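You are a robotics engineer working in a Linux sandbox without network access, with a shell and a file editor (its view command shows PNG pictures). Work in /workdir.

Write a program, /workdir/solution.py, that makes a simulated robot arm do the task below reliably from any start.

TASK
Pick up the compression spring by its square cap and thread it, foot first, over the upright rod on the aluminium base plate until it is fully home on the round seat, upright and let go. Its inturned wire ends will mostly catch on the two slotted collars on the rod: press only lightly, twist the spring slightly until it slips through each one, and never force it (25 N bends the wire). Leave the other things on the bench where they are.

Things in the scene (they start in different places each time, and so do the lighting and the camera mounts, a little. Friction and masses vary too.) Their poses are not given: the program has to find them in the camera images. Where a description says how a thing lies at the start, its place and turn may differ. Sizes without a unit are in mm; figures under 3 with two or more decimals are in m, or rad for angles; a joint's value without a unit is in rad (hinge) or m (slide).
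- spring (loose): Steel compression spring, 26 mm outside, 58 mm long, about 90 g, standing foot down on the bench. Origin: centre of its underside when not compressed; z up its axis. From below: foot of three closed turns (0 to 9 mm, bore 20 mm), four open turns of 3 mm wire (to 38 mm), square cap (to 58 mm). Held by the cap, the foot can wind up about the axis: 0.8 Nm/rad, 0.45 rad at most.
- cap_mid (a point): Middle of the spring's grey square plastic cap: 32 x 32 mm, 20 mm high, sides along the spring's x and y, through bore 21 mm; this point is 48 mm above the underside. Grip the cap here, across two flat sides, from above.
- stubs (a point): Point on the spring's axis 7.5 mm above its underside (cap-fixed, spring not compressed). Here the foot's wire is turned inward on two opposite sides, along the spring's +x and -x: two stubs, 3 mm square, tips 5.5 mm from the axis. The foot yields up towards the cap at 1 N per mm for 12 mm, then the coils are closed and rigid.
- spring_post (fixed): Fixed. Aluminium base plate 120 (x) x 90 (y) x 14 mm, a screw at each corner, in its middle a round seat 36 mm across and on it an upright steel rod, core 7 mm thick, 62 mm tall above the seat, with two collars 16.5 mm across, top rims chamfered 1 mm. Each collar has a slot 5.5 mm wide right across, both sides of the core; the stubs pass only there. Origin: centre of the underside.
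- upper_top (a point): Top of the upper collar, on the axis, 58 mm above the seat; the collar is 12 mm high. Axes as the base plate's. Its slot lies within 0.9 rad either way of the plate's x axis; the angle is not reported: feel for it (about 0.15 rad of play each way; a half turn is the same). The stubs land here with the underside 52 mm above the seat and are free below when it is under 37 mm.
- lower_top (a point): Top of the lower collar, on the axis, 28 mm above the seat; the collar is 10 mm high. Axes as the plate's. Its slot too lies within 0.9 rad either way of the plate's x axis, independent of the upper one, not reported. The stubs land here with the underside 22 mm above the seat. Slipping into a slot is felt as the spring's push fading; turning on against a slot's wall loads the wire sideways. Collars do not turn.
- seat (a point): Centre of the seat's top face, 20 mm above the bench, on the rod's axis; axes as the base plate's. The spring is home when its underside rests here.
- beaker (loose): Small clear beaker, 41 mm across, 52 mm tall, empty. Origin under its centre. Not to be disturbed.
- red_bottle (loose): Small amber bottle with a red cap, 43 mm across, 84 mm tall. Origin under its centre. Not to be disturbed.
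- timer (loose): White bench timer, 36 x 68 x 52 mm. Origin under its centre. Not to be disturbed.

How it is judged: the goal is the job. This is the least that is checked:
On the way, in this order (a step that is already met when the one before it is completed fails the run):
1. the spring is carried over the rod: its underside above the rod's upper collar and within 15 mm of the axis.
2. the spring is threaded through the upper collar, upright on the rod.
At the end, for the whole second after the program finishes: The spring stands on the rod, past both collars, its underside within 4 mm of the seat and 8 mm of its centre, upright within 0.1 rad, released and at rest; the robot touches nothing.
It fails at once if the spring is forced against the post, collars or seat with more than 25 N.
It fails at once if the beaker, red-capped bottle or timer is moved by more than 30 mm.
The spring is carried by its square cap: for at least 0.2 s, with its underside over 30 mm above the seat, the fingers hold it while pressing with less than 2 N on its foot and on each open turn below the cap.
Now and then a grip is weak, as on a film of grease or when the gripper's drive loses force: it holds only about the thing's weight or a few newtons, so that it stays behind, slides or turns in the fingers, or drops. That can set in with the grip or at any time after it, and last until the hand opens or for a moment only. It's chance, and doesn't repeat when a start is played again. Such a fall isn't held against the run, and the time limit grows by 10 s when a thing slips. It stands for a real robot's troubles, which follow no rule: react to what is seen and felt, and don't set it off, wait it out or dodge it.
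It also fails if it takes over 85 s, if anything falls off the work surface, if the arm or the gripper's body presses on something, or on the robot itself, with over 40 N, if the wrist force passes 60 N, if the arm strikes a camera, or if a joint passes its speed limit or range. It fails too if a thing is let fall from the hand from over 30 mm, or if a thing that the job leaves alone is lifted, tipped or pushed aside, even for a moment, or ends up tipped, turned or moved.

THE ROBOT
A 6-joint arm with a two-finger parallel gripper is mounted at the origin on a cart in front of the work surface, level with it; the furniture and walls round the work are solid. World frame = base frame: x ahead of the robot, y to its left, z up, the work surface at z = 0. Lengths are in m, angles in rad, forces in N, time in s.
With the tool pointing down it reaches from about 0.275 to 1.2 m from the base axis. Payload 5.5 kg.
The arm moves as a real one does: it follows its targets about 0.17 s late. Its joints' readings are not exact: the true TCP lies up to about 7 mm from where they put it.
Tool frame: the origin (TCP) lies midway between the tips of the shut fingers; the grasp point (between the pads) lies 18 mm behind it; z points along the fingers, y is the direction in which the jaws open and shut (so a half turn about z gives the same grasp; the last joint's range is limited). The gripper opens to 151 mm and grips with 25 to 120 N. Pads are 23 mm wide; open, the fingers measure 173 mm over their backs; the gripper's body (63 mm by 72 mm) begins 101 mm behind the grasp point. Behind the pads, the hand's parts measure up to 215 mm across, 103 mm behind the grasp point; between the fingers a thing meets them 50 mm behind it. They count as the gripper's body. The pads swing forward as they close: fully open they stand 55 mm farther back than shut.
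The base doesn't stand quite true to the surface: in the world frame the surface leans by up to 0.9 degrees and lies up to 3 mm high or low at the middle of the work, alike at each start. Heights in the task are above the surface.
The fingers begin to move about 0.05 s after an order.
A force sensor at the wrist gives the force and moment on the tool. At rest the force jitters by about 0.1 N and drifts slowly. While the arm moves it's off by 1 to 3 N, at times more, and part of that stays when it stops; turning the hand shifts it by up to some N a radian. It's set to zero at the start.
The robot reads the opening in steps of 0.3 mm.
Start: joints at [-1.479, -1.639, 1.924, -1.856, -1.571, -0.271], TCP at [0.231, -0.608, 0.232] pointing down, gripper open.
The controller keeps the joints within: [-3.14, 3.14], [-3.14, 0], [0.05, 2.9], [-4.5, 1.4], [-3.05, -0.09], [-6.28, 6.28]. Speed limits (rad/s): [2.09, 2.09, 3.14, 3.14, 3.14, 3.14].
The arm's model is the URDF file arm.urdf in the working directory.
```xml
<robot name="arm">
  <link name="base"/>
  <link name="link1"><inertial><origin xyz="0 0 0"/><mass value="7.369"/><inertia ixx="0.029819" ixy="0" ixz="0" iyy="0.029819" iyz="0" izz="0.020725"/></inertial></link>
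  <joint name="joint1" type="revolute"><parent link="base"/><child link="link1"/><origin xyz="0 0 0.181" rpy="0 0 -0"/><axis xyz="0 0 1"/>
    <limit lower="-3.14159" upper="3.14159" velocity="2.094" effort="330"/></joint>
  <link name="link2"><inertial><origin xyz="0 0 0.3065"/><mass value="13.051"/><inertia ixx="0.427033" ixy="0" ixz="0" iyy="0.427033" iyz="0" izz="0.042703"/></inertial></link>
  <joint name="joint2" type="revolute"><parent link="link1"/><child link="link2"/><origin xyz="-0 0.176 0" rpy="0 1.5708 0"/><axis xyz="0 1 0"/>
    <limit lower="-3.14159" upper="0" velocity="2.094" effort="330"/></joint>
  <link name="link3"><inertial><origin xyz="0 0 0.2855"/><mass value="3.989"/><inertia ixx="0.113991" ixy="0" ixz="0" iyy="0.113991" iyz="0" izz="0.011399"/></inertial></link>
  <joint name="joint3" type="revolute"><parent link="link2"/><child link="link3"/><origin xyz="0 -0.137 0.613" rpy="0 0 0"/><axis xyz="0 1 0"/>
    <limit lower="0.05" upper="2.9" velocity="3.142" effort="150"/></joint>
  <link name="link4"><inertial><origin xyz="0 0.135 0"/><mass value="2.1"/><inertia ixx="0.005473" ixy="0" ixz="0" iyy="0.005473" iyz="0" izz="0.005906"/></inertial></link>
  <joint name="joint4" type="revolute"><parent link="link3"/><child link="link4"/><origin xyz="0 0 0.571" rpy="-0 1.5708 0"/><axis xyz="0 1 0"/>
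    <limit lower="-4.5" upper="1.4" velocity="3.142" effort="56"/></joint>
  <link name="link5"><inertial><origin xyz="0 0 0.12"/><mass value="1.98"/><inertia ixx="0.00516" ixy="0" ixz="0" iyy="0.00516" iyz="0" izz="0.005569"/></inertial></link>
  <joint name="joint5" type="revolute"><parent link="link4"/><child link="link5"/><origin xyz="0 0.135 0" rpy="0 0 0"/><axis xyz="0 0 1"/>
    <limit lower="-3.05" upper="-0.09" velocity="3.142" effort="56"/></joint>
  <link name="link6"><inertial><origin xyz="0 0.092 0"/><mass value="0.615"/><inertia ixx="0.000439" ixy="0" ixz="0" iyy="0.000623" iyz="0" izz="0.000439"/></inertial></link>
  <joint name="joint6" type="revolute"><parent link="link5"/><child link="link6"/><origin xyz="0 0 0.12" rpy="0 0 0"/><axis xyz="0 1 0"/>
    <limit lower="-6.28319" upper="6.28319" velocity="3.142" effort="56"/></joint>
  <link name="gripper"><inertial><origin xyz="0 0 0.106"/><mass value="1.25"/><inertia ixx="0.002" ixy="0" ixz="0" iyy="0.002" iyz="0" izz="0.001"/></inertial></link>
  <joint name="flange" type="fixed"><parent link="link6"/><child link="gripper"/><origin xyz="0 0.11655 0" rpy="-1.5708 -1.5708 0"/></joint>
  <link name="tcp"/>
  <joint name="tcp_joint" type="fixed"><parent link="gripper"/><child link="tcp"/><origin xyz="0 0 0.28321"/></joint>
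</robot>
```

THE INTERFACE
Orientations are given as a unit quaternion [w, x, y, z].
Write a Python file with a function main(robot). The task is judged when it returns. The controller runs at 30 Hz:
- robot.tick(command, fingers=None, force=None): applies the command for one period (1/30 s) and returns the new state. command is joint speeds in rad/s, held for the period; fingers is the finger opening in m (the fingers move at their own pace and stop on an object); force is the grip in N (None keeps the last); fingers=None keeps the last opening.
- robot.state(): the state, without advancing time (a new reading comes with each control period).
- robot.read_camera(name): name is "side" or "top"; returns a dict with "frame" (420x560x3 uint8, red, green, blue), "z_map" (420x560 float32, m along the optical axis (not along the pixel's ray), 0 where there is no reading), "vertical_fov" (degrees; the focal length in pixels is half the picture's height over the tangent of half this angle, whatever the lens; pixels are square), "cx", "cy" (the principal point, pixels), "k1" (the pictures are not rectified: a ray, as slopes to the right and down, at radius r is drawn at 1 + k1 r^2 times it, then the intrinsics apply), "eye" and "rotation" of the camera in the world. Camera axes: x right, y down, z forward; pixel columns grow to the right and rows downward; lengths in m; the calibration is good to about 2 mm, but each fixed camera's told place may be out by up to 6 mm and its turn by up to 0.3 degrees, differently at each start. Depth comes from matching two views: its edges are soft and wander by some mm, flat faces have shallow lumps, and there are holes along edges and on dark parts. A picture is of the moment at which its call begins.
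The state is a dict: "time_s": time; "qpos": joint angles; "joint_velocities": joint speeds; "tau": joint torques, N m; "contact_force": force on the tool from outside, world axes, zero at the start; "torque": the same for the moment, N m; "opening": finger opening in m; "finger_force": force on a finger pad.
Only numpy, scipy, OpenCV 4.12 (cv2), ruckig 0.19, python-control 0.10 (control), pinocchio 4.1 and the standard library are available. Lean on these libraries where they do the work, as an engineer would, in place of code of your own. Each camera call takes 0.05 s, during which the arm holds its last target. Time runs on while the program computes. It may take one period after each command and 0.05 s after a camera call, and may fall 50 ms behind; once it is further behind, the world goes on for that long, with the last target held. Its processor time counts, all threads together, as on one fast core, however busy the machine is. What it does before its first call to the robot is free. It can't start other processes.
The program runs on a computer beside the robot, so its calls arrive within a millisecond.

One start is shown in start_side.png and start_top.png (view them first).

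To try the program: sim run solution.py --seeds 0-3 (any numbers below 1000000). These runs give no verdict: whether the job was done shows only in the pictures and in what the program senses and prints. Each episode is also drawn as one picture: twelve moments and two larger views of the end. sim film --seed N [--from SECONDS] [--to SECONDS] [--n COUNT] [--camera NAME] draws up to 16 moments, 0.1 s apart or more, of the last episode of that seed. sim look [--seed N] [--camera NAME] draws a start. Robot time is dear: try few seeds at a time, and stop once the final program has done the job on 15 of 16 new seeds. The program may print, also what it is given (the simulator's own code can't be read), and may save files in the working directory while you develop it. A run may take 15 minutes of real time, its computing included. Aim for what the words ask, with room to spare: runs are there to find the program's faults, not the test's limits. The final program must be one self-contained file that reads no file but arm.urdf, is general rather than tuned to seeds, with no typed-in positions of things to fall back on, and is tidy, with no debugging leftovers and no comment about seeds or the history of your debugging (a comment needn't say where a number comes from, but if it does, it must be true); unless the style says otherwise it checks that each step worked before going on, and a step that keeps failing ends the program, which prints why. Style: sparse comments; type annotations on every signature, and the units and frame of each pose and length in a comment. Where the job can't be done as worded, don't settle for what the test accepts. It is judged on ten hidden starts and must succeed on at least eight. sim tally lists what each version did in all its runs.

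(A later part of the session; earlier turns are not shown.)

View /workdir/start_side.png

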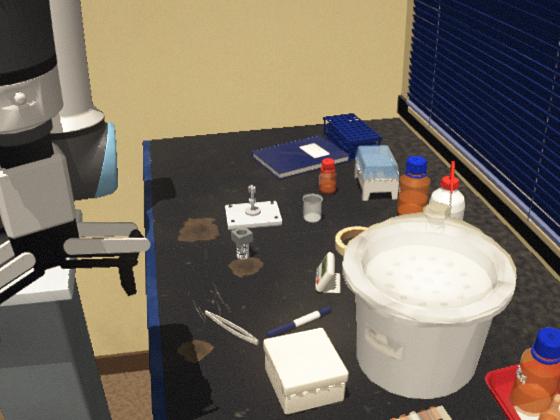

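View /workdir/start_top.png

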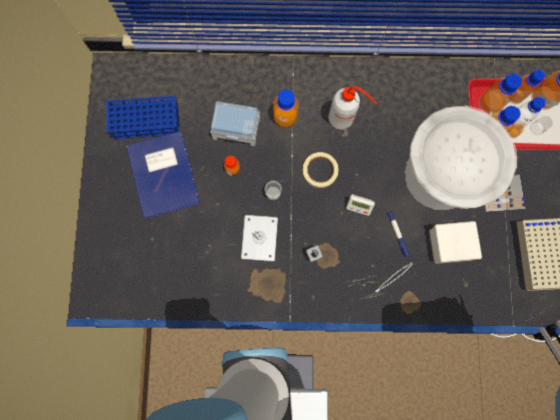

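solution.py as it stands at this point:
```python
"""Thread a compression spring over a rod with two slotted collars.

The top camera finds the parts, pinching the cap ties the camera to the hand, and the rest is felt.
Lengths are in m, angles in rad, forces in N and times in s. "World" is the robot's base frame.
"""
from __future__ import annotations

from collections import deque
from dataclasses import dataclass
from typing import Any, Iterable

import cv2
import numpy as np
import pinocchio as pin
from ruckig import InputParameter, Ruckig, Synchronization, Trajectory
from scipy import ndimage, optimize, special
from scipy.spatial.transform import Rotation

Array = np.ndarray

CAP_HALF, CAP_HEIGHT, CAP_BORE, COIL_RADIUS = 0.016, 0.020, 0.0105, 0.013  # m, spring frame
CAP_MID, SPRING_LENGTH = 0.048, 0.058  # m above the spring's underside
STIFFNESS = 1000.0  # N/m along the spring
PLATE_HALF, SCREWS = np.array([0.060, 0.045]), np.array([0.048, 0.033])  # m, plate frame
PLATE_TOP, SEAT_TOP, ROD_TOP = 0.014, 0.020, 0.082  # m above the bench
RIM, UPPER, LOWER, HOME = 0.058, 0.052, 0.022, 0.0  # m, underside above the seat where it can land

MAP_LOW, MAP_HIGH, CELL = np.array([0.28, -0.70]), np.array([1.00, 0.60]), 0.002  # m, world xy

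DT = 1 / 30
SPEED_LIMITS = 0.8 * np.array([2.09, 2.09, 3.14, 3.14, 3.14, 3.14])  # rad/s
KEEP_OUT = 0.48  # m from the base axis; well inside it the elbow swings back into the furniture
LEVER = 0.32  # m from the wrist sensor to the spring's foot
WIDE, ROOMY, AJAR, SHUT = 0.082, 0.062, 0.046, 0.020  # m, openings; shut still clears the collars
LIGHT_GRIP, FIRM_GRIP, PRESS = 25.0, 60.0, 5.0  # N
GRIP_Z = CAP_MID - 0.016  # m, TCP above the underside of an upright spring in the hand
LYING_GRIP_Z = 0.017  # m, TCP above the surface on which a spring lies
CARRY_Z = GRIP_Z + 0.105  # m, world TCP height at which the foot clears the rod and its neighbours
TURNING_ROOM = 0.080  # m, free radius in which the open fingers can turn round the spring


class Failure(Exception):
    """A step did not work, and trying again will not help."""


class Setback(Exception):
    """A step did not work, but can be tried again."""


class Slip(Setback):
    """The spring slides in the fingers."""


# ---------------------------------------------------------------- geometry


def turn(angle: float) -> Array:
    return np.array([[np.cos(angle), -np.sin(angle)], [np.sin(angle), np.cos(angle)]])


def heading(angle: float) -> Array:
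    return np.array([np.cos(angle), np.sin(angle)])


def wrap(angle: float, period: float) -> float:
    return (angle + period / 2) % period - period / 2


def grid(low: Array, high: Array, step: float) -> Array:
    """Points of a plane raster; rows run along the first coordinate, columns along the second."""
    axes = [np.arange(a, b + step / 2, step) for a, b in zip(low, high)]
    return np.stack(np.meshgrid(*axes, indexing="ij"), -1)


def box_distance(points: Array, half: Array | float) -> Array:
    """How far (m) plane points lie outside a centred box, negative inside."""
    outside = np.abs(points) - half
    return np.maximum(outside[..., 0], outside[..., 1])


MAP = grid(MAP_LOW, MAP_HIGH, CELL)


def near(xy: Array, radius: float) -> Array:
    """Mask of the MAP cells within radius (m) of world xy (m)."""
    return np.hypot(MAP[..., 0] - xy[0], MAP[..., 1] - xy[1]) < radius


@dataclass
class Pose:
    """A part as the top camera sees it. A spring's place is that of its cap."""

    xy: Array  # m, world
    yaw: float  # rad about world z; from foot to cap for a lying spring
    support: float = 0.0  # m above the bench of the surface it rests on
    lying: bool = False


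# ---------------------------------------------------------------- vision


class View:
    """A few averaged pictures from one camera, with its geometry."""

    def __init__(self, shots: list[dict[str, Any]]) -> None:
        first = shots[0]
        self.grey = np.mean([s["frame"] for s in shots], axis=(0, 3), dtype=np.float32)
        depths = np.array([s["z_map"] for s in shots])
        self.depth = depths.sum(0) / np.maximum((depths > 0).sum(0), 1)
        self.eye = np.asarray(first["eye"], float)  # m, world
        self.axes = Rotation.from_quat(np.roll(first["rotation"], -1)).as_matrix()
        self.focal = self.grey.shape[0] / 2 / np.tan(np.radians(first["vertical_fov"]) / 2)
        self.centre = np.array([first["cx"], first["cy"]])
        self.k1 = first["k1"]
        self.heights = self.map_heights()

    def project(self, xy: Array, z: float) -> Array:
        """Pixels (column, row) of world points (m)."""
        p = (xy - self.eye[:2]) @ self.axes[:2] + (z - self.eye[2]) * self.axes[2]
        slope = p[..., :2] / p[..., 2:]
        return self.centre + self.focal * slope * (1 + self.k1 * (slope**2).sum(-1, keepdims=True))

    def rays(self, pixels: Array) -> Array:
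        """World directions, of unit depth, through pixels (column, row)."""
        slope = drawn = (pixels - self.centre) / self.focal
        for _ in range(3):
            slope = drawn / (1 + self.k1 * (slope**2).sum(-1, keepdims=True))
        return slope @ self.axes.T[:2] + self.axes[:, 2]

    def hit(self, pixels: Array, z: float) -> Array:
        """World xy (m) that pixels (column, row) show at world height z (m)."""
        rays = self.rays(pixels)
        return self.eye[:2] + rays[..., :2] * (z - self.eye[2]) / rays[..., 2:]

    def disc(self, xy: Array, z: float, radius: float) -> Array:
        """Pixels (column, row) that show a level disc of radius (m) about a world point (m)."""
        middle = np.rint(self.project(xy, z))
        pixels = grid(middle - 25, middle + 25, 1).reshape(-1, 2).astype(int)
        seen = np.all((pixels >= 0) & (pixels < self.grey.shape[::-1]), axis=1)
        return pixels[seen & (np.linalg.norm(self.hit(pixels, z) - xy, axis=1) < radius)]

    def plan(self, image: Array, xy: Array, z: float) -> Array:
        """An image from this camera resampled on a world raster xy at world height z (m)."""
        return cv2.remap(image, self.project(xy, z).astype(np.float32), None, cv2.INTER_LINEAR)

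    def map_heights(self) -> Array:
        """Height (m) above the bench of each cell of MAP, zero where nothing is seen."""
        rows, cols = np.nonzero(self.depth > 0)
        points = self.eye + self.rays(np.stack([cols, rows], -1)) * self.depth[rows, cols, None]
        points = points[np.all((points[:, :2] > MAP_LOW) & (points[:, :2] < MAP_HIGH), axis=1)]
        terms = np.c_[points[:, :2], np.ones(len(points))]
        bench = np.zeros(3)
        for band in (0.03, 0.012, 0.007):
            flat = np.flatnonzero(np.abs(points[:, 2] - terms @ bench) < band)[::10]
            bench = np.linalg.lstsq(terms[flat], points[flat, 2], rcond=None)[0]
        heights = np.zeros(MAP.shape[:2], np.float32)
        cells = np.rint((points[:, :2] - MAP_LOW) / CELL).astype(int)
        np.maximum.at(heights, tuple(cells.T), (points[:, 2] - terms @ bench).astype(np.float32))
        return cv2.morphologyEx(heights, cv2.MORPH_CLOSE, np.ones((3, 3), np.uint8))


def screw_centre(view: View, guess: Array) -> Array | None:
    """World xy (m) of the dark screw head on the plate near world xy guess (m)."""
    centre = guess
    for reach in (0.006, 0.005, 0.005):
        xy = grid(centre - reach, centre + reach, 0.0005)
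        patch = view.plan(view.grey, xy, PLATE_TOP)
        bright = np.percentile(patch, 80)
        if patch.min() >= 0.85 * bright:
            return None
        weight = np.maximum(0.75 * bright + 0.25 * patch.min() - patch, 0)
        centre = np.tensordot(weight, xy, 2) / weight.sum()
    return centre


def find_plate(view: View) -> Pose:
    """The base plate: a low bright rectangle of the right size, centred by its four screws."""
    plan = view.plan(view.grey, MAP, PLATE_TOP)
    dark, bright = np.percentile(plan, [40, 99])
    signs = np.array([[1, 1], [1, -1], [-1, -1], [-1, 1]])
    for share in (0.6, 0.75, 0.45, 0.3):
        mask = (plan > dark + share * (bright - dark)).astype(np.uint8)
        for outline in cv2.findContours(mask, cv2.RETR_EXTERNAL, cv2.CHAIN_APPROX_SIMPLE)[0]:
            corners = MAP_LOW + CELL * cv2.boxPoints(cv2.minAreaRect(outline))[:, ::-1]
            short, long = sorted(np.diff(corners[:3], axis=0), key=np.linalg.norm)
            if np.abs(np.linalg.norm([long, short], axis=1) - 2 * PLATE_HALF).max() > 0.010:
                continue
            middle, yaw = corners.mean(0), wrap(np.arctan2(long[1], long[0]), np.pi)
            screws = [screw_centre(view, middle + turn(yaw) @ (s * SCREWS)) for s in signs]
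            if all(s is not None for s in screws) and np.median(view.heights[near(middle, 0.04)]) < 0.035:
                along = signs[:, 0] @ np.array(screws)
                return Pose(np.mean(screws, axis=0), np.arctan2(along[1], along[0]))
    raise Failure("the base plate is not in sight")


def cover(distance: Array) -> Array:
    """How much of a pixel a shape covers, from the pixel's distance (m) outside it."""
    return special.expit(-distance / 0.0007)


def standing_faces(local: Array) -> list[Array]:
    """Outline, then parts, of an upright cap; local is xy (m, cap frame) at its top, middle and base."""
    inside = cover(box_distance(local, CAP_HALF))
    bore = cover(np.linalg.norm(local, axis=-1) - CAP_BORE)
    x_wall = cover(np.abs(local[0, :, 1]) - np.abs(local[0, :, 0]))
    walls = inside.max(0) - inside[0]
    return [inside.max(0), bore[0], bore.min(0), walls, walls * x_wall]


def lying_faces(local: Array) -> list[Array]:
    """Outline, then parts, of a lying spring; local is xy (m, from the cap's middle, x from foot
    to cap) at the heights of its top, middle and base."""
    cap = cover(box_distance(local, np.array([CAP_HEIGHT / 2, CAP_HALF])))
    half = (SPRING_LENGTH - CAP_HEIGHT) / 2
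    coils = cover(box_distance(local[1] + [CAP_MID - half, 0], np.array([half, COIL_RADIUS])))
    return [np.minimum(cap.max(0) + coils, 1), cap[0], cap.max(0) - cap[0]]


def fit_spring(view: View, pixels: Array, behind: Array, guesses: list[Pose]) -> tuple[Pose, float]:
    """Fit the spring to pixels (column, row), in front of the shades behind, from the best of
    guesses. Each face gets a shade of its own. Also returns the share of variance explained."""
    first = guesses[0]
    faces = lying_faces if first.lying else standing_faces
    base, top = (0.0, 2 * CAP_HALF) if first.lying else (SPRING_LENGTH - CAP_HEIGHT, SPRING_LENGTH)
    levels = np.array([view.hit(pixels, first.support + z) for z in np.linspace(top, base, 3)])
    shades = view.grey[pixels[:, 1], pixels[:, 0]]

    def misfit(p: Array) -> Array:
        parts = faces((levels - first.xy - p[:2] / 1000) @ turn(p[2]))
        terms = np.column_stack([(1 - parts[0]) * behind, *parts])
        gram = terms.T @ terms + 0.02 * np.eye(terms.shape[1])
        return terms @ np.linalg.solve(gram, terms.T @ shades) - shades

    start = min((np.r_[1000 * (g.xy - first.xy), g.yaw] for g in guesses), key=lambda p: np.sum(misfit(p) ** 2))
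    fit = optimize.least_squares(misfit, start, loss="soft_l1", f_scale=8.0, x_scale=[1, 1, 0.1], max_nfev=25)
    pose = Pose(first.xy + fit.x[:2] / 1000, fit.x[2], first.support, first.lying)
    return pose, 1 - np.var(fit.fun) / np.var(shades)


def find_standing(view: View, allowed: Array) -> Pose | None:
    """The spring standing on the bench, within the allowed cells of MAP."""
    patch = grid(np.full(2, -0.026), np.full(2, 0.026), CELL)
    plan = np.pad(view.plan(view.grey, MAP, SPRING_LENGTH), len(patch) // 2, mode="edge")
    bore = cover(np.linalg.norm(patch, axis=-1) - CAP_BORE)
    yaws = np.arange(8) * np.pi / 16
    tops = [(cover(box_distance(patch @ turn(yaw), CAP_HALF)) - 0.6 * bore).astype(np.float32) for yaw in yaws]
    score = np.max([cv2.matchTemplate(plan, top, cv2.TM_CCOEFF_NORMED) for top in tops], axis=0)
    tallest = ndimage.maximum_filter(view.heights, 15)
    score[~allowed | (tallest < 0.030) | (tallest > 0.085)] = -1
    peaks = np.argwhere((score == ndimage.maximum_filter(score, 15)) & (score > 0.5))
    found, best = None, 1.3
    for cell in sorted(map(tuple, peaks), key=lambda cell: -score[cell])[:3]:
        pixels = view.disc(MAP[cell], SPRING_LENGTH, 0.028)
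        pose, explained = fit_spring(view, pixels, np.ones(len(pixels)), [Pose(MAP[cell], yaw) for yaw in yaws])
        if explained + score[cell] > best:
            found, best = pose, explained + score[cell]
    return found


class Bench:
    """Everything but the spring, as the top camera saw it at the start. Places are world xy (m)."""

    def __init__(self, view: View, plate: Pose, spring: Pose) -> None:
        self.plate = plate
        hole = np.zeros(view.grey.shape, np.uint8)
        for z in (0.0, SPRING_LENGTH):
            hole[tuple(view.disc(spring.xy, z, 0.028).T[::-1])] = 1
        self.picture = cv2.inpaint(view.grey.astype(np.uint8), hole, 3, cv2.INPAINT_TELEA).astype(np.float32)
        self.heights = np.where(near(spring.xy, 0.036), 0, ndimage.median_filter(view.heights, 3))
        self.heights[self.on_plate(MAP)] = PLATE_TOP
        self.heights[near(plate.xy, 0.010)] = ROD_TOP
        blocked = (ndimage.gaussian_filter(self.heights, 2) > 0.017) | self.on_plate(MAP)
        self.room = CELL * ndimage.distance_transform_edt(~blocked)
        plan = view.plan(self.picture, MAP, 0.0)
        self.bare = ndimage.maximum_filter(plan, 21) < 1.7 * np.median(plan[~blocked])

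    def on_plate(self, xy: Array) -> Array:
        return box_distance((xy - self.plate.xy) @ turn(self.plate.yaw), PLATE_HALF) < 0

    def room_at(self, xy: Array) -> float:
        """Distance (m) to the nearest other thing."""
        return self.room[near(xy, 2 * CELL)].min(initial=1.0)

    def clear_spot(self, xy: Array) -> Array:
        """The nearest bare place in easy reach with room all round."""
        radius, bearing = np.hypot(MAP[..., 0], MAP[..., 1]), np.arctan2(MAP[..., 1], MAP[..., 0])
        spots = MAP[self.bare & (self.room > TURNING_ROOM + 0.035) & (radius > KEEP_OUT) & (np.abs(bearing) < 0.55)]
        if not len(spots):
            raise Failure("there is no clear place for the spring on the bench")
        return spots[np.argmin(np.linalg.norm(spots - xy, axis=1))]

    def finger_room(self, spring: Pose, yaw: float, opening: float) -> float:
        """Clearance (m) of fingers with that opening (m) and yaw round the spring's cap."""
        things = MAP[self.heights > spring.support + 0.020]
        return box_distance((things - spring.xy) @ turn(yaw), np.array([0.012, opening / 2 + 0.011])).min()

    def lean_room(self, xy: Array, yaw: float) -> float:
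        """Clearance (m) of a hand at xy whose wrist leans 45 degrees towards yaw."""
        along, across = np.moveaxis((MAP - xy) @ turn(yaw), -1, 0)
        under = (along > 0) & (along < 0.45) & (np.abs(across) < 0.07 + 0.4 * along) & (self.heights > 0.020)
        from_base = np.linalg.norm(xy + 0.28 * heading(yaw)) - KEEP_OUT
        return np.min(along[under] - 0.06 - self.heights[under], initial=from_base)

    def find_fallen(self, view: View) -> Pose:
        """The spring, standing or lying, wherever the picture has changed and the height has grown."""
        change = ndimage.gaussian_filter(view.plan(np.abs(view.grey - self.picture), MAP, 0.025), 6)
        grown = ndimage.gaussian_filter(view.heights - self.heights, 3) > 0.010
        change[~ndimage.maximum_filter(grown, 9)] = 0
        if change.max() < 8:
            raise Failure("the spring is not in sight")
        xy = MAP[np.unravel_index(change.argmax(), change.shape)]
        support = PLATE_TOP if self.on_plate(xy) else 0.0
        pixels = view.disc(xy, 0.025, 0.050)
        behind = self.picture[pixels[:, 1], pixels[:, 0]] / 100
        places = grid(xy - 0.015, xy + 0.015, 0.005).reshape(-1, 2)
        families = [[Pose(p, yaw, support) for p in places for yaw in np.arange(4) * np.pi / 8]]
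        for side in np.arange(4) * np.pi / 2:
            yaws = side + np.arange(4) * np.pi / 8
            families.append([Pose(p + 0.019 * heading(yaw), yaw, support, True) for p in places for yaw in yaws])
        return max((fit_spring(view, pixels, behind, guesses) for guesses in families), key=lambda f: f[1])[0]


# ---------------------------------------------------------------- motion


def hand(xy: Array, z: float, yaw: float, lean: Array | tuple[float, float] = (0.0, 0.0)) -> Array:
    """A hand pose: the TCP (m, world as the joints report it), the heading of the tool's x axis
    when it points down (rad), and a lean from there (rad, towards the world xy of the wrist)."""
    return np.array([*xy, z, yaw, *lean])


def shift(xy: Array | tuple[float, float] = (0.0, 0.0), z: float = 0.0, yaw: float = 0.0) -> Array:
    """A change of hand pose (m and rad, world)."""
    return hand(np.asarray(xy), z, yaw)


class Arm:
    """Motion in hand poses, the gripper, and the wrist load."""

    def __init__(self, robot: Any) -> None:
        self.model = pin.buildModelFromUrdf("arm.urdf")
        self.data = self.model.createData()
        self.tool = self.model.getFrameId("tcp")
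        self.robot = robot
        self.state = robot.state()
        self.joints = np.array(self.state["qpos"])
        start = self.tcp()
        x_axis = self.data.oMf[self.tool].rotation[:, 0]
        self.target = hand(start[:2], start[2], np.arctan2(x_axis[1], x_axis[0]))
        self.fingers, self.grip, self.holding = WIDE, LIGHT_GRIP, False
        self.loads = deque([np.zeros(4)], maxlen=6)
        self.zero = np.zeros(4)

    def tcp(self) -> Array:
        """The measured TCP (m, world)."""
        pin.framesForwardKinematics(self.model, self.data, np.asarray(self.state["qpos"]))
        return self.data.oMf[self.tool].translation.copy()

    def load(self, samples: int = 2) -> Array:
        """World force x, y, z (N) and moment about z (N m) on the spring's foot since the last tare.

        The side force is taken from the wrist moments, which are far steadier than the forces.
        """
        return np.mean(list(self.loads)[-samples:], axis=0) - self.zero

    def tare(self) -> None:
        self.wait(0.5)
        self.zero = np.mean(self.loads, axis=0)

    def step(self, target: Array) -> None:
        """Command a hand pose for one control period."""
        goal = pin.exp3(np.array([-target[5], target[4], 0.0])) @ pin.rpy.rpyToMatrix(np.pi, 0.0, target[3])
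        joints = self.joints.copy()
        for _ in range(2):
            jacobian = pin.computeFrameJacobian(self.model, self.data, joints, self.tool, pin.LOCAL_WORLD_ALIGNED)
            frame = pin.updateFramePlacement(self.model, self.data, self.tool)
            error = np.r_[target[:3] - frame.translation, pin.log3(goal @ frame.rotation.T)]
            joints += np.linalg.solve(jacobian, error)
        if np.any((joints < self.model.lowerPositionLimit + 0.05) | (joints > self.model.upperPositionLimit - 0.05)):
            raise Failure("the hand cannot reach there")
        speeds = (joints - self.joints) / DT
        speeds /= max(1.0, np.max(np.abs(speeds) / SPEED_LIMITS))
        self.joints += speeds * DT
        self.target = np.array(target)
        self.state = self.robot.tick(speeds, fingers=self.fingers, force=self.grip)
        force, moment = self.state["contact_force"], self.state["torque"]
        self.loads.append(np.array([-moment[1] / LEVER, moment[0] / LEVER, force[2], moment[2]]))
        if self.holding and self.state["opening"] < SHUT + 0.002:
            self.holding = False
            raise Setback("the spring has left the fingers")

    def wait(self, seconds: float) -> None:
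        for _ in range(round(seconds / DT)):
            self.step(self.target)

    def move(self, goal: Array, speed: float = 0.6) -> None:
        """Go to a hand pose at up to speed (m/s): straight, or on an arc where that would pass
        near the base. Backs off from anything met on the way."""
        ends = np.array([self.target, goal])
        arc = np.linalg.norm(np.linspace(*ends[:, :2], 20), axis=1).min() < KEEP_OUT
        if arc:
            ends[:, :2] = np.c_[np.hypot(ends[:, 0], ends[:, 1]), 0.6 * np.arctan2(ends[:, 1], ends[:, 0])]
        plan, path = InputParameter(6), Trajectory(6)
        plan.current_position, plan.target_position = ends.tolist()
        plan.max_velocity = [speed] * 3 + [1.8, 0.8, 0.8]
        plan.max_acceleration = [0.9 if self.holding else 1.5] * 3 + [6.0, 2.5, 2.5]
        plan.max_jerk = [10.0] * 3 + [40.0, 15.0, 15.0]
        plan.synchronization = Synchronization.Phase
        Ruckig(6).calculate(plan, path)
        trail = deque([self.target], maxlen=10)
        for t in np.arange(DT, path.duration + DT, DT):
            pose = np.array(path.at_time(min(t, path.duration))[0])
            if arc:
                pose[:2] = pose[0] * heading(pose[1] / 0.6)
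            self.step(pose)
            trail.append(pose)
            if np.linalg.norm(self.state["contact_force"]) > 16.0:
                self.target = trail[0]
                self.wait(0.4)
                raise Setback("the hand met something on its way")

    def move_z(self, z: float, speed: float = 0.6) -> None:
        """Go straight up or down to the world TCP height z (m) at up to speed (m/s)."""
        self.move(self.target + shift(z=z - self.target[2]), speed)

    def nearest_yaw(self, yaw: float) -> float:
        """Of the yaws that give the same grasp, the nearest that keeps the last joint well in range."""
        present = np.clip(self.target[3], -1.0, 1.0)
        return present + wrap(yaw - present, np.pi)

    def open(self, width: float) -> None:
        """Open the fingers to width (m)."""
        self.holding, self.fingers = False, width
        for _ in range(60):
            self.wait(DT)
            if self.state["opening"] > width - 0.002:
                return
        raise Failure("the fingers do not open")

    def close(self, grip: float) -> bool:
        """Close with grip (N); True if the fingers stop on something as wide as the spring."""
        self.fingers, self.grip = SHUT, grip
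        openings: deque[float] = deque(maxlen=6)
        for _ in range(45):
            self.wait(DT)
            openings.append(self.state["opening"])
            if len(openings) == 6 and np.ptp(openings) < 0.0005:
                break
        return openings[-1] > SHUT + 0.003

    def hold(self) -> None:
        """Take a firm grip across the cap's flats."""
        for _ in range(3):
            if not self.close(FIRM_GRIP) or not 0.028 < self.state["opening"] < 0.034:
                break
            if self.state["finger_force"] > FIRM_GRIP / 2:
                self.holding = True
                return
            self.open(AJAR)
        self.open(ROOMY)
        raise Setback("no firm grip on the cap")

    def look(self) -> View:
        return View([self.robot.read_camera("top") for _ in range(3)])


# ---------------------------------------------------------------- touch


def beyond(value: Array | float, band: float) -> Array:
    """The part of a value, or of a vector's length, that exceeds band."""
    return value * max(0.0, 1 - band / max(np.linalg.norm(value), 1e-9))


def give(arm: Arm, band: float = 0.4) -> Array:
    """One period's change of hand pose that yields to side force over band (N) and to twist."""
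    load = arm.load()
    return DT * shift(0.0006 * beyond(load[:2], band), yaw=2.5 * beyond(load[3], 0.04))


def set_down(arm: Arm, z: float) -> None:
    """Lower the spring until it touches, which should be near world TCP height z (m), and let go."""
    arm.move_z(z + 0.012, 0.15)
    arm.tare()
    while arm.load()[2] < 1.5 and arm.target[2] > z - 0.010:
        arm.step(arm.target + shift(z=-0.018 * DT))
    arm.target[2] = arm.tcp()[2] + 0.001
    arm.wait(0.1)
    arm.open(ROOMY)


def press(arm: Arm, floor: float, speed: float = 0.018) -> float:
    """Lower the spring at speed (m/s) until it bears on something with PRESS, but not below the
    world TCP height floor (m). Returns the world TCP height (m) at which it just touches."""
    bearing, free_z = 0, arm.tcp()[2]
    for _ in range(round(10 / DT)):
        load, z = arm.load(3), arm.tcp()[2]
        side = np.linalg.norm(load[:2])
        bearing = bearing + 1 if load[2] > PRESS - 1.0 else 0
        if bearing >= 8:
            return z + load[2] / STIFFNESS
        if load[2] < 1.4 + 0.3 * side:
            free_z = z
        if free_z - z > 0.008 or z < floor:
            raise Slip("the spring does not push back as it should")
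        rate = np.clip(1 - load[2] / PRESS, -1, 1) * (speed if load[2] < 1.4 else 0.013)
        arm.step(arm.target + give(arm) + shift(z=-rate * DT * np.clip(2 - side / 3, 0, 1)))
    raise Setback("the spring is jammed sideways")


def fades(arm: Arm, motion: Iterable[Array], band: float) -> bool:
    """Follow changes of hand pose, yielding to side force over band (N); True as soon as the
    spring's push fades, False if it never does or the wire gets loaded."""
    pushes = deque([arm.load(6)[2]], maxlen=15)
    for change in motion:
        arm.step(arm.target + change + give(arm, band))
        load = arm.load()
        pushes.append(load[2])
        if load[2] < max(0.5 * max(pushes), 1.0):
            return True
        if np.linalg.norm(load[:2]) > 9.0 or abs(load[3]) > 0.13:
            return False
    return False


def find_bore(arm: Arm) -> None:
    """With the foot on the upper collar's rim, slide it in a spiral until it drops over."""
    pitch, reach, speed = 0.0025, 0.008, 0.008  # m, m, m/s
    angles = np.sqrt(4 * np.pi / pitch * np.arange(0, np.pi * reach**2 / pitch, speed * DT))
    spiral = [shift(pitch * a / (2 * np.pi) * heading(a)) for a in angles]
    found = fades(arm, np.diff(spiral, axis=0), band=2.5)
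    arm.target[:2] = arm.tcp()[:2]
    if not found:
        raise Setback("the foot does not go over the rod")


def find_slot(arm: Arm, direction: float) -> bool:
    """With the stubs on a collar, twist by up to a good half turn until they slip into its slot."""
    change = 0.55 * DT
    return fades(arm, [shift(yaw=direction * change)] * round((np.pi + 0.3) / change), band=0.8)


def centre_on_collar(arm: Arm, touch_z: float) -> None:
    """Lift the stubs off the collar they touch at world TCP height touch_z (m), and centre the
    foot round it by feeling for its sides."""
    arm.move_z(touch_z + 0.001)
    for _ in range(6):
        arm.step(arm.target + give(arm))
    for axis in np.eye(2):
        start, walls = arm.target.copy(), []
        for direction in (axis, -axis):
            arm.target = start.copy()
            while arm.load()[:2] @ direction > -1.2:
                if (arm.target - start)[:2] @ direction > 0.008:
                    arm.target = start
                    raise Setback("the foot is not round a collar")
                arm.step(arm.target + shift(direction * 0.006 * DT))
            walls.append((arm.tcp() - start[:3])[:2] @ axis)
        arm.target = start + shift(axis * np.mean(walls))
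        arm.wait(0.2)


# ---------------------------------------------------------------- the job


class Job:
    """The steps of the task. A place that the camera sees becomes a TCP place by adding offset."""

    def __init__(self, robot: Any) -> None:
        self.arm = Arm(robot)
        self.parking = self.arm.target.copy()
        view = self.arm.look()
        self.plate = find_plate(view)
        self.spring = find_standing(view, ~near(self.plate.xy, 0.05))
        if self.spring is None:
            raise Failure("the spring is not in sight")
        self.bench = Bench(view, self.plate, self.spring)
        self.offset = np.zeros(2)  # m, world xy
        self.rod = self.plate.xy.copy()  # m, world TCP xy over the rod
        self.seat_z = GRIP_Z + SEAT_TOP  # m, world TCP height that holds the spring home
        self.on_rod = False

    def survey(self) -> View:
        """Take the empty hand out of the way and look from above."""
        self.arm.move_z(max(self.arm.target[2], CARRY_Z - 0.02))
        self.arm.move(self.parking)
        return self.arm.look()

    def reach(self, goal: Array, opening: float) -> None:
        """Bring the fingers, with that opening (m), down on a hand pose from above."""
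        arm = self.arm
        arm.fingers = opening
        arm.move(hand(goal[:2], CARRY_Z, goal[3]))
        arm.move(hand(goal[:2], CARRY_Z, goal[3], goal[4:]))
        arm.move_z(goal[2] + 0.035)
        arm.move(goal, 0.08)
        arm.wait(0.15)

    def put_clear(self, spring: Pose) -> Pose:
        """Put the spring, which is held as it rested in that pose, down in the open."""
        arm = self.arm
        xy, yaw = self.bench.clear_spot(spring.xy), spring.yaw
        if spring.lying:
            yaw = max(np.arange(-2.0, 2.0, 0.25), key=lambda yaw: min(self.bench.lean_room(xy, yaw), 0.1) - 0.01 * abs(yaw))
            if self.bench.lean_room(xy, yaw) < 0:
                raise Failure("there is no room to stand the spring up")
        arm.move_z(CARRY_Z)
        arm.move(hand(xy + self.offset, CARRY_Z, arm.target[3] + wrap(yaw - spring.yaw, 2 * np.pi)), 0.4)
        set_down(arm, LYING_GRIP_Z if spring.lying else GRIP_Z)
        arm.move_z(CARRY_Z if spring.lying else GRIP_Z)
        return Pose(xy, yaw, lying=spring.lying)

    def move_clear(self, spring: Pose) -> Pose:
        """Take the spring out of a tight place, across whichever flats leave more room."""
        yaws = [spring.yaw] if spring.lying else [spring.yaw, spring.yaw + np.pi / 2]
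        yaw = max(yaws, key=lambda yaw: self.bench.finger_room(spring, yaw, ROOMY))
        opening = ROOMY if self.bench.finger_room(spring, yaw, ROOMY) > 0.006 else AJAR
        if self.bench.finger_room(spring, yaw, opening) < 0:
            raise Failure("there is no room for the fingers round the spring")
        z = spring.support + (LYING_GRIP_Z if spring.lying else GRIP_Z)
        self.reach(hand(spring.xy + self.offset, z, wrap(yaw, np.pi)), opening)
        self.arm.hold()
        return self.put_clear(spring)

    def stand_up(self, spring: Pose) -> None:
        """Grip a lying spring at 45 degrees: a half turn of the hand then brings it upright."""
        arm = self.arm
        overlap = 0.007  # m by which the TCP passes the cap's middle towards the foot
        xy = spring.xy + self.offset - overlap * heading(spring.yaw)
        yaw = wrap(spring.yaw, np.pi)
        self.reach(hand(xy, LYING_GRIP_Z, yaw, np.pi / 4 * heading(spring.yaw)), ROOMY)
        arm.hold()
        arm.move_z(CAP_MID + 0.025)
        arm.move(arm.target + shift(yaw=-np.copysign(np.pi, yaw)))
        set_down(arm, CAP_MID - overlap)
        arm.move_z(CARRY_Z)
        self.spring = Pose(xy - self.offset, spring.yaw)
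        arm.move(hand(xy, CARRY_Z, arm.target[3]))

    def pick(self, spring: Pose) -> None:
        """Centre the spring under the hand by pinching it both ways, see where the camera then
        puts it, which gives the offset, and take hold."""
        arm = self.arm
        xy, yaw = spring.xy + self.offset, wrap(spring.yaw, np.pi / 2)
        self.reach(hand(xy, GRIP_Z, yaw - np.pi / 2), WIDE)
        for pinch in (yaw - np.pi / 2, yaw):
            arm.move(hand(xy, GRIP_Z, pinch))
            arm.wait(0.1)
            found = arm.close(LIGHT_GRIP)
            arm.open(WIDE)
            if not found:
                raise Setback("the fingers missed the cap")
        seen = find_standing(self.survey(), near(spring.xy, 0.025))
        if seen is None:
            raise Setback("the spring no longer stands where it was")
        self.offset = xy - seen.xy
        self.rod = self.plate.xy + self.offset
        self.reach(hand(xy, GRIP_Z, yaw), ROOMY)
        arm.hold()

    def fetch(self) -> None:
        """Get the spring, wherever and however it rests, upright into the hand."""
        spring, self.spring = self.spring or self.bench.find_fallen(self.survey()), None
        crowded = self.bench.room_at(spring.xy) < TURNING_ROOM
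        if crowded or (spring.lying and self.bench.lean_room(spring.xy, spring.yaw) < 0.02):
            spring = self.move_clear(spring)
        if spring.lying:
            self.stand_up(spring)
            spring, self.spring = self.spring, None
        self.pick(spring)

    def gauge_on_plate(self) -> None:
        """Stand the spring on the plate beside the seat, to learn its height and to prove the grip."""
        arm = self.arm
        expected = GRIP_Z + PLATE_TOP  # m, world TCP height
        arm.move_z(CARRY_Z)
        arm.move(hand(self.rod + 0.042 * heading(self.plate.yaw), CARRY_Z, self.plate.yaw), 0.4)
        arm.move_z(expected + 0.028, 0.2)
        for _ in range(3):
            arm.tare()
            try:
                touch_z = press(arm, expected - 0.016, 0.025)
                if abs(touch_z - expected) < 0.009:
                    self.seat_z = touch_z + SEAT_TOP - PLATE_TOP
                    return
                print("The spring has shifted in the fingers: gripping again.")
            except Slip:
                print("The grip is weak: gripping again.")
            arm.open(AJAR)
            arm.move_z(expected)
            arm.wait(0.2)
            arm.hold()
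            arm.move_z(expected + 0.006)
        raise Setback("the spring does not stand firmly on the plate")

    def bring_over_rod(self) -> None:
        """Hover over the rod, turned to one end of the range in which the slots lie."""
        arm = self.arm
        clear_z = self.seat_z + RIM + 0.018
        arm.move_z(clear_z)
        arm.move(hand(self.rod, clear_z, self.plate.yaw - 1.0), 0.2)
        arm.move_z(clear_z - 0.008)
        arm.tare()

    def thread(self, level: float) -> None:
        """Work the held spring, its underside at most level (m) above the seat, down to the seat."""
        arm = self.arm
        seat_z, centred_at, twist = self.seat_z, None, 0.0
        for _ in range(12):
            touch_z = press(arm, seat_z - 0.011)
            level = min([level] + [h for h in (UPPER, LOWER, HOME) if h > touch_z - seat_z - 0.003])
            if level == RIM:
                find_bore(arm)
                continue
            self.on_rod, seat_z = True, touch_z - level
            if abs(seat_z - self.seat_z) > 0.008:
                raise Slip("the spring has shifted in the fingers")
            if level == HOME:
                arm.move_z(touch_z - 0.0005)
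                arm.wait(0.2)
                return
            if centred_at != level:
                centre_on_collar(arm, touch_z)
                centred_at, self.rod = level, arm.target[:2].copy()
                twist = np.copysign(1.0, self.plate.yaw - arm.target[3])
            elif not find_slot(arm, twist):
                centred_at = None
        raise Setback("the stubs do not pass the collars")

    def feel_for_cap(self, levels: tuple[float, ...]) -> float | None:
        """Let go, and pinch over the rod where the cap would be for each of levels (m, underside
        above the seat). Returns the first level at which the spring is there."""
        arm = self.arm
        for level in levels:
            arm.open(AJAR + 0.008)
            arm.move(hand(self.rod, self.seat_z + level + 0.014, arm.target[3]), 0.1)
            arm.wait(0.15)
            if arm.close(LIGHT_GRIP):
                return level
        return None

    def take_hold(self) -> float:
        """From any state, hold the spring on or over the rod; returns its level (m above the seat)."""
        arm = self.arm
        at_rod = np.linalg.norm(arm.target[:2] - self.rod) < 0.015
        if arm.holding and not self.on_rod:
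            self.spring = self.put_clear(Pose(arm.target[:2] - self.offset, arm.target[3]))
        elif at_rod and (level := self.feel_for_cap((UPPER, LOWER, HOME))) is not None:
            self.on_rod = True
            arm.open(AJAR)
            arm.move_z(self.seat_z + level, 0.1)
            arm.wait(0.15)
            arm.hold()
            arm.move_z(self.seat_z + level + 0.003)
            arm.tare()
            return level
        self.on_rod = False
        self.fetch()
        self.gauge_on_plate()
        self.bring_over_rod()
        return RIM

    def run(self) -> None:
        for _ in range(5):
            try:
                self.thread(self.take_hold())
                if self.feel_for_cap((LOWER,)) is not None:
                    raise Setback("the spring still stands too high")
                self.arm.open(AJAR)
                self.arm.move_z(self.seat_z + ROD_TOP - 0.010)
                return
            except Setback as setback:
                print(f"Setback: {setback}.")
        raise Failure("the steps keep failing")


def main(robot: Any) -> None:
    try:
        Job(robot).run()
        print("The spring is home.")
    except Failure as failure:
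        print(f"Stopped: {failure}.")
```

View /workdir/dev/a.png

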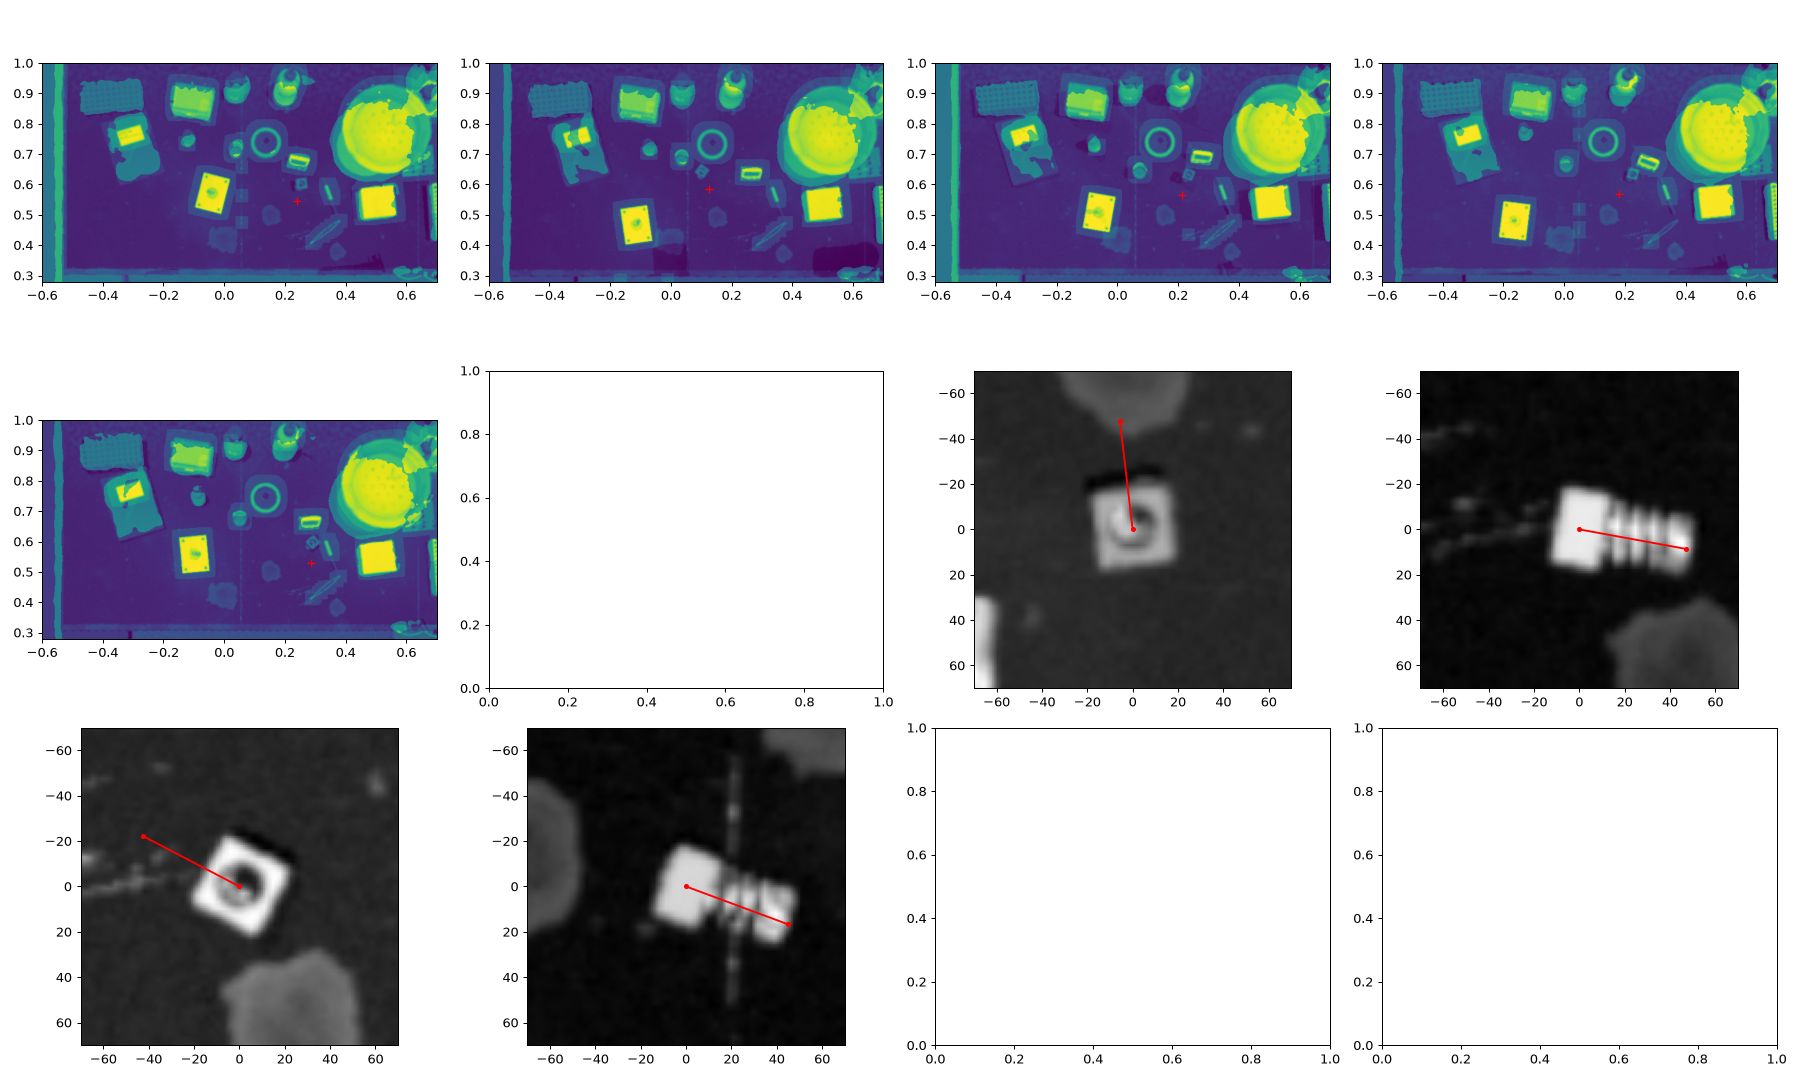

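```bash
cd /workdir; python3 - <<'E'
s=open('solution.py').read()
def rep(a,b):
    global s
    assert s.count(a)==1,a
    s=s.replace(a,b)
rep("ndimage.median_filter(view.heights, 3))","ndimage.median_filter(view.heights, 5))")
rep('''    def nearest_yaw(self, yaw: float) -> float:
        """Of the yaws that give the same grasp, the nearest that keeps the last joint well in range."""
        present = np.clip(self.target[3], -1.0, 1.0)
        return present + wrap(yaw - present, np.pi)

''','')
rep('''        arm.fingers = opening
''','''        arm.move_z(max(arm.target[2], CARRY_Z - 0.02))
        arm.fingers = opening
''')
rep("        arm.move_z(CARRY_Z if spring.lying else GRIP_Z)\n","")
rep("def stand_up(self, spring: Pose) -> None:","def stand_up(self, spring: Pose) -> Pose:")
rep('''        arm.move_z(CARRY_Z)
        self.spring = Pose(xy - self.offset, spring.yaw)
        arm.move(hand(xy, CARRY_Z, arm.target[3]))
''','''        return Pose(xy - self.offset, spring.yaw)
''')
rep('''            self.stand_up(spring)
            spring, self.spring = self.spring, None
''','''            spring = self.stand_up(spring)
''')
rep('''        if arm.holding and not self.on_rod:
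''','''        below_rim = at_rod and arm.tcp()[2] - self.seat_z < UPPER - 0.0065
        if arm.holding and not (self.on_rod or below_rim):
''')
open('solution.py','w').write(s)
E
cat > dev/inject.py <<'E'

# ---- dev fault injection
_st=Arm.step; _F={'t':None,'done':False}
def _step2(self,t):
    now=self.state['time_s']
    if _F['t'] is not None and now>_F['t'] and not _F['done']:
        if _F.get('on') and self.fingers>0.04: _F['done']=True
        elif now>_F['t']+DUR: _F['done']=True; self.fingers=SHUT
        else:
            if not _F.get('on'): print('%.1f INJECT'%now)
            _F['on']=True; self.fingers=GAP
    _st(self,t)
Arm.step=_step2
def _arm_at(obj,name,nth):
    f=getattr(obj,name) if obj else globals()[name]; c=[0]
    def g(*a,**k):
        c[0]+=1
        if c[0]==nth: _F['t']=_arm[0].state['time_s']+DELAY
        return f(*a,**k)
    g.__name__=name
    setattr(obj,name,g) if obj else globals().__setitem__(name,g)
E
mk(){ (cat solution.py dev/inject.py; echo "$2"; cat dev/hook.py) > dev/$1.py; }
declare -f mk > dev/mk.sh
mk carry "GAP=.034;DUR=.4;DELAY=1.25;_arm_at(Job,'gauge_on_plate',1)"
mk upper "GAP=.0319;DUR=99;DELAY=.3;_arm_at(None,'find_slot',1)"
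mk off "GAP=0;DUR=0
_b=Job.bring_over_rod
def bring_over_rod(self): self.rod=self.rod+[-.003,.004]; _b(self)
Job.bring_over_rod=bring_over_rod"
sim run dev/carry.py --seeds 3; sim run dev/upper.py --seeds 4;  sim run dev/off.py --seeds 33
```

```text
seed 3: ran (72.22 s, 0.68 s of it while the program computed)
  peaks (forces smoothed over 0.04 s; joint_speed as a share of its limit): {'wrist_N': 21.63, 'joint_speed': 0.65}
  printed:
    0.0 find_standing Pose(xy=([ 0.42184202, -0.22379674]), yaw=(0.4508913928543383), support=0.0, lying=False) | xy 230.7 -607.7 z 232.0 yaw -1.21 L [0. 0. 0. 0.]
    8.6 find_standing Pose(xy=([ 0.42216738, -0.22545286]), yaw=(0.4815541005270679), support=0.0, lying=False) | xy 230.7 -607.7 z 232.0 yaw -1.21 L [-0.81 -1.05  0.75 -0.01]
    12.1 pick None | xy 421.8 -223.8 z 32.0 yaw 0.45 L [-0.27  0.42  0.86 -0.  ]
    13.3 INJECT
    Setback: the spring has left the fingers.
    15.5 find_fallen Pose(xy=([ 0.51697912, -0.2249883 ]), yaw=(5.64504507034209), support=0.0, lying=True) | xy 230.7 -607.7 z 232.0 yaw -1.21 L [-0.67 -1.2   0.56  0.  ]
    23.9 put_clear Pose(xy=([ 0.476, -0.21 ]), yaw=(1.0), support=0.0, lying=True) | xy 475.7 -208.3 z 18.6 yaw 1.00 L [-0.06 -0.03  1.07 -0.  ]
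    23.9 move_clear Pose(xy=([ 0.476, -0.21 ]), yaw=(1.0), support=0.0, lying=True) | xy 475.7 -208.3 z 18.6 yaw 1.00 L [-0.06 -0.03  1.07 -0.  ]
    33.0 stand_up Pose(xy=([ 0.47221788, -0.2158903 ]), yaw=(1.0), support=0.0, lying=False) | xy 471.9 -214.2 z 44.3 yaw -2.14 L [-0.49 -0.7   1.02  0.  ]
    41.7 find_standing Pose(xy=([ 0.47150222, -0.21713923]), yaw=(0.9983681275733345), support=0.0, lying=False) | xy 230.7 -607.7 z 232.0 yaw -1.21 L [-5.13 -7.76  0.87  0.02]
    45.0 pick None | xy 471.9 -214.2 z 32.0 yaw -0.57 L [-4.66 -6.38  1.86  0.01]
    49.8 press 0.0497 | xy 569.3 77.0 z 43.1 yaw 0.06 L [-1.67  0.28  6.3   0.01]
    52.4 bring_over_rod None | xy 527.5 74.5 z 123.7 yaw -0.94 L [ 0.   -0.    0.08 -0.  ]
    54.2 press 0.1072 | xy 528.2 73.9 z 101.7 yaw -0.94 L [-1.    0.16  4.96  0.02]
    57.4 centre_on_collar None | xy 529.9 72.6 z 108.2 yaw -0.94 L [-0.    0.07 -0.25  0.  ]
    59.8 press 0.0775 | xy 529.7 72.6 z 71.6 yaw -0.94 L [-1.65  0.22  5.8   0.  ]
    62.8 centre_on_collar None | xy 529.9 72.7 z 78.5 yaw -0.94 L [ 0.    0.06 -0.29 -0.  ]
    63.5 press 0.0775 | xy 529.7 72.7 z 71.8 yaw -0.94 L [-1.52  0.04  5.45  0.01]
    66.7 find_slot True | xy 529.7 72.7 z 71.8 yaw 0.78 L [0.37 0.28 2.77 0.01]
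    68.3 press 0.0554 | xy 529.7 73.0 z 49.6 yaw 0.78 L [-1.5   0.38  5.62  0.01]
    70.2 feel_for_cap None | xy 529.9 72.7 z 91.7 yaw 0.78 L [-0.01 -0.    0.57  0.  ]
    The spring is home.
    /workdir/dev/e_1799219616285.pkl
seed 3 drawn, picture: /workdir/pics/film_49_3.png
1 run
seed 4: ran (42.03 s, 0.33 s of it while the program computed)
  peaks (forces smoothed over 0.04 s; joint_speed as a share of its limit): {'wrist_N': 5.6, 'joint_speed': 0.58}
  printed:
    0.0 find_standing Pose(xy=([ 0.42684103, -0.17763944]), yaw=(1.1344774042710075), support=0.0, lying=False) | xy 230.7 -607.7 z 232.0 yaw -1.21 L [0. 0. 0. 0.]
    8.6 find_standing Pose(xy=([ 0.42011768, -0.17254737]), yaw=(1.1359617303745517), support=0.0, lying=False) | xy 230.7 -607.7 z 232.0 yaw -1.21 L [-1.   -0.99 -0.14  0.  ]
    12.0 pick None | xy 426.8 -177.6 z 32.0 yaw -0.44 L [-0.22  0.22  0.7   0.  ]
    16.7 press 0.0573 | xy 541.8 110.7 z 50.5 yaw -0.30 L [-1.38  0.21  6.7   0.  ]
    The spring has shifted in the fingers: gripping again.
    19.3 press 0.0474 | xy 541.6 110.8 z 40.9 yaw -0.30 L [-1.46  0.19  6.51 -0.  ]
    21.8 bring_over_rod None | xy 501.8 123.1 z 121.4 yaw -1.30 L [-0.   -0.01  0.05  0.  ]
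    23.4 press 0.1054 | xy 501.6 123.1 z 99.5 yaw -1.30 L [-1.47  0.12  5.55  0.01]
    26.6 centre_on_collar None | xy 502.8 123.5 z 106.4 yaw -1.30 L [-0.03  0.05 -0.45  0.  ]
    27.3 press 0.1053 | xy 502.7 123.5 z 99.5 yaw -1.30 L [-1.33  0.03  5.51  0.01]
    27.6 INJECT
    30.1 find_slot True | xy 502.6 123.5 z 99.5 yaw 0.24 L [ 0.34 -0.16  1.99  0.01]
    32.2 press 0.0748 | xy 502.5 123.5 z 69.1 yaw 0.24 L [-1.16  0.2   5.35  0.01]
    35.2 centre_on_collar None | xy 503.2 123.8 z 75.8 yaw 0.24 L [ 0.04  0.05 -0.29  0.  ]
    36.0 press 0.0752 | xy 503.0 123.8 z 69.6 yaw 0.24 L [-0.94  0.44  5.23  0.  ]
    36.6 find_slot True | xy 503.0 123.8 z 69.6 yaw -0.07 L [ 0.27 -0.06  2.09 -0.01]
    38.2 press 0.0538 | xy 503.0 123.9 z 47.8 yaw -0.07 L [-0.86  0.33  5.59  0.  ]
    40.0 feel_for_cap None | xy 503.2 123.8 z 89.4 yaw -0.07 L [ 0.02 -0.03  0.54  0.  ]
    The spring is home.
    /workdir/dev/e_1799219667417.pkl
seed 4 drawn, picture: /workdir/pics/film_50_4.png
1 run
seed 33: ran (49.36 s, 0.33 s of it while the program computed)
  peaks (forces smoothed over 0.04 s; joint_speed as a share of its limit): {'wrist_N': 7.13, 'joint_speed': 0.64}
  printed:
    0.0 find_standing Pose(xy=([ 0.62463327, -0.23014272]), yaw=(1.2032659700767188), support=0.0, lying=False) | xy 230.7 -607.7 z 232.0 yaw -1.21 L [0. 0. 0. 0.]
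    7.5 put_clear Pose(xy=([ 0.566, -0.208]), yaw=(1.2032659700767188), support=0.0, lying=False) | xy 566.0 -208.0 z 32.4 yaw -0.37 L [-0.01  0.01  0.9   0.01]
    7.5 move_clear Pose(xy=([ 0.566, -0.208]), yaw=(1.2032659700767188), support=0.0, lying=False) | xy 566.0 -208.0 z 32.4 yaw -0.37 L [-0.01  0.01  0.9   0.01]
    16.2 find_standing Pose(xy=([ 0.56581319, -0.20558507]), yaw=(1.2093196306734157), support=0.0, lying=False) | xy 230.7 -607.7 z 232.0 yaw -1.21 L [-1.13 -1.14  2.03 -0.  ]
    19.5 pick None | xy 566.0 -208.0 z 32.0 yaw -0.37 L [-0.33  0.22  1.68  0.  ]
    24.3 press 0.0489 | xy 550.0 51.3 z 42.1 yaw -0.17 L [-1.64  0.36  6.77  0.01]
    26.9 bring_over_rod None | xy 505.8 62.5 z 122.9 yaw -1.17 L [-0.01 -0.    0.07  0.  ]
    28.1 press 0.1128 | xy 505.6 62.5 z 107.1 yaw -1.17 L [-1.19  0.43  5.36  0.  ]
    31.3 find_bore None | xy 507.4 57.3 z 107.1 yaw -1.17 L [5.43 1.91 2.59 0.  ]
    32.2 press 0.1069 | xy 508.3 57.5 z 101.2 yaw -1.17 L [-1.28  0.16  5.26 -0.  ]
    35.4 centre_on_collar None | xy 510.4 57.6 z 107.9 yaw -1.17 L [-0.    0.08  0.19  0.01]
    36.2 press 0.1070 | xy 510.2 57.6 z 101.3 yaw -1.17 L [-1.23  0.14  5.37  0.  ]
    36.9 find_slot True | xy 510.2 57.6 z 101.3 yaw -0.81 L [ 0.16 -0.04  2.27  0.01]
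    39.0 press 0.0769 | xy 509.9 57.6 z 71.1 yaw -0.81 L [-1.43  0.32  5.52  0.  ]
    42.0 centre_on_collar None | xy 510.0 57.4 z 77.9 yaw -0.81 L [0.02 0.07 0.08 0.  ]
    42.8 press 0.0769 | xy 509.8 57.5 z 71.2 yaw -0.81 L [-1.42  0.14  5.33  0.01]
    43.9 find_slot True | xy 509.7 57.5 z 71.2 yaw -0.22 L [-0.34 -1.37  0.38  0.02]
    45.5 press 0.0551 | xy 509.6 57.5 z 49.3 yaw -0.22 L [-1.28  0.28  5.61  0.01]
    47.3 feel_for_cap None | xy 510.0 57.4 z 90.9 yaw -0.22 L [-0.01  0.01  0.54 -0.  ]
    The spring is home.
    /workdir/dev/e_1799219735971.pkl
seed 33 drawn, picture: /workdir/pics/film_51_33.png
1 run
```

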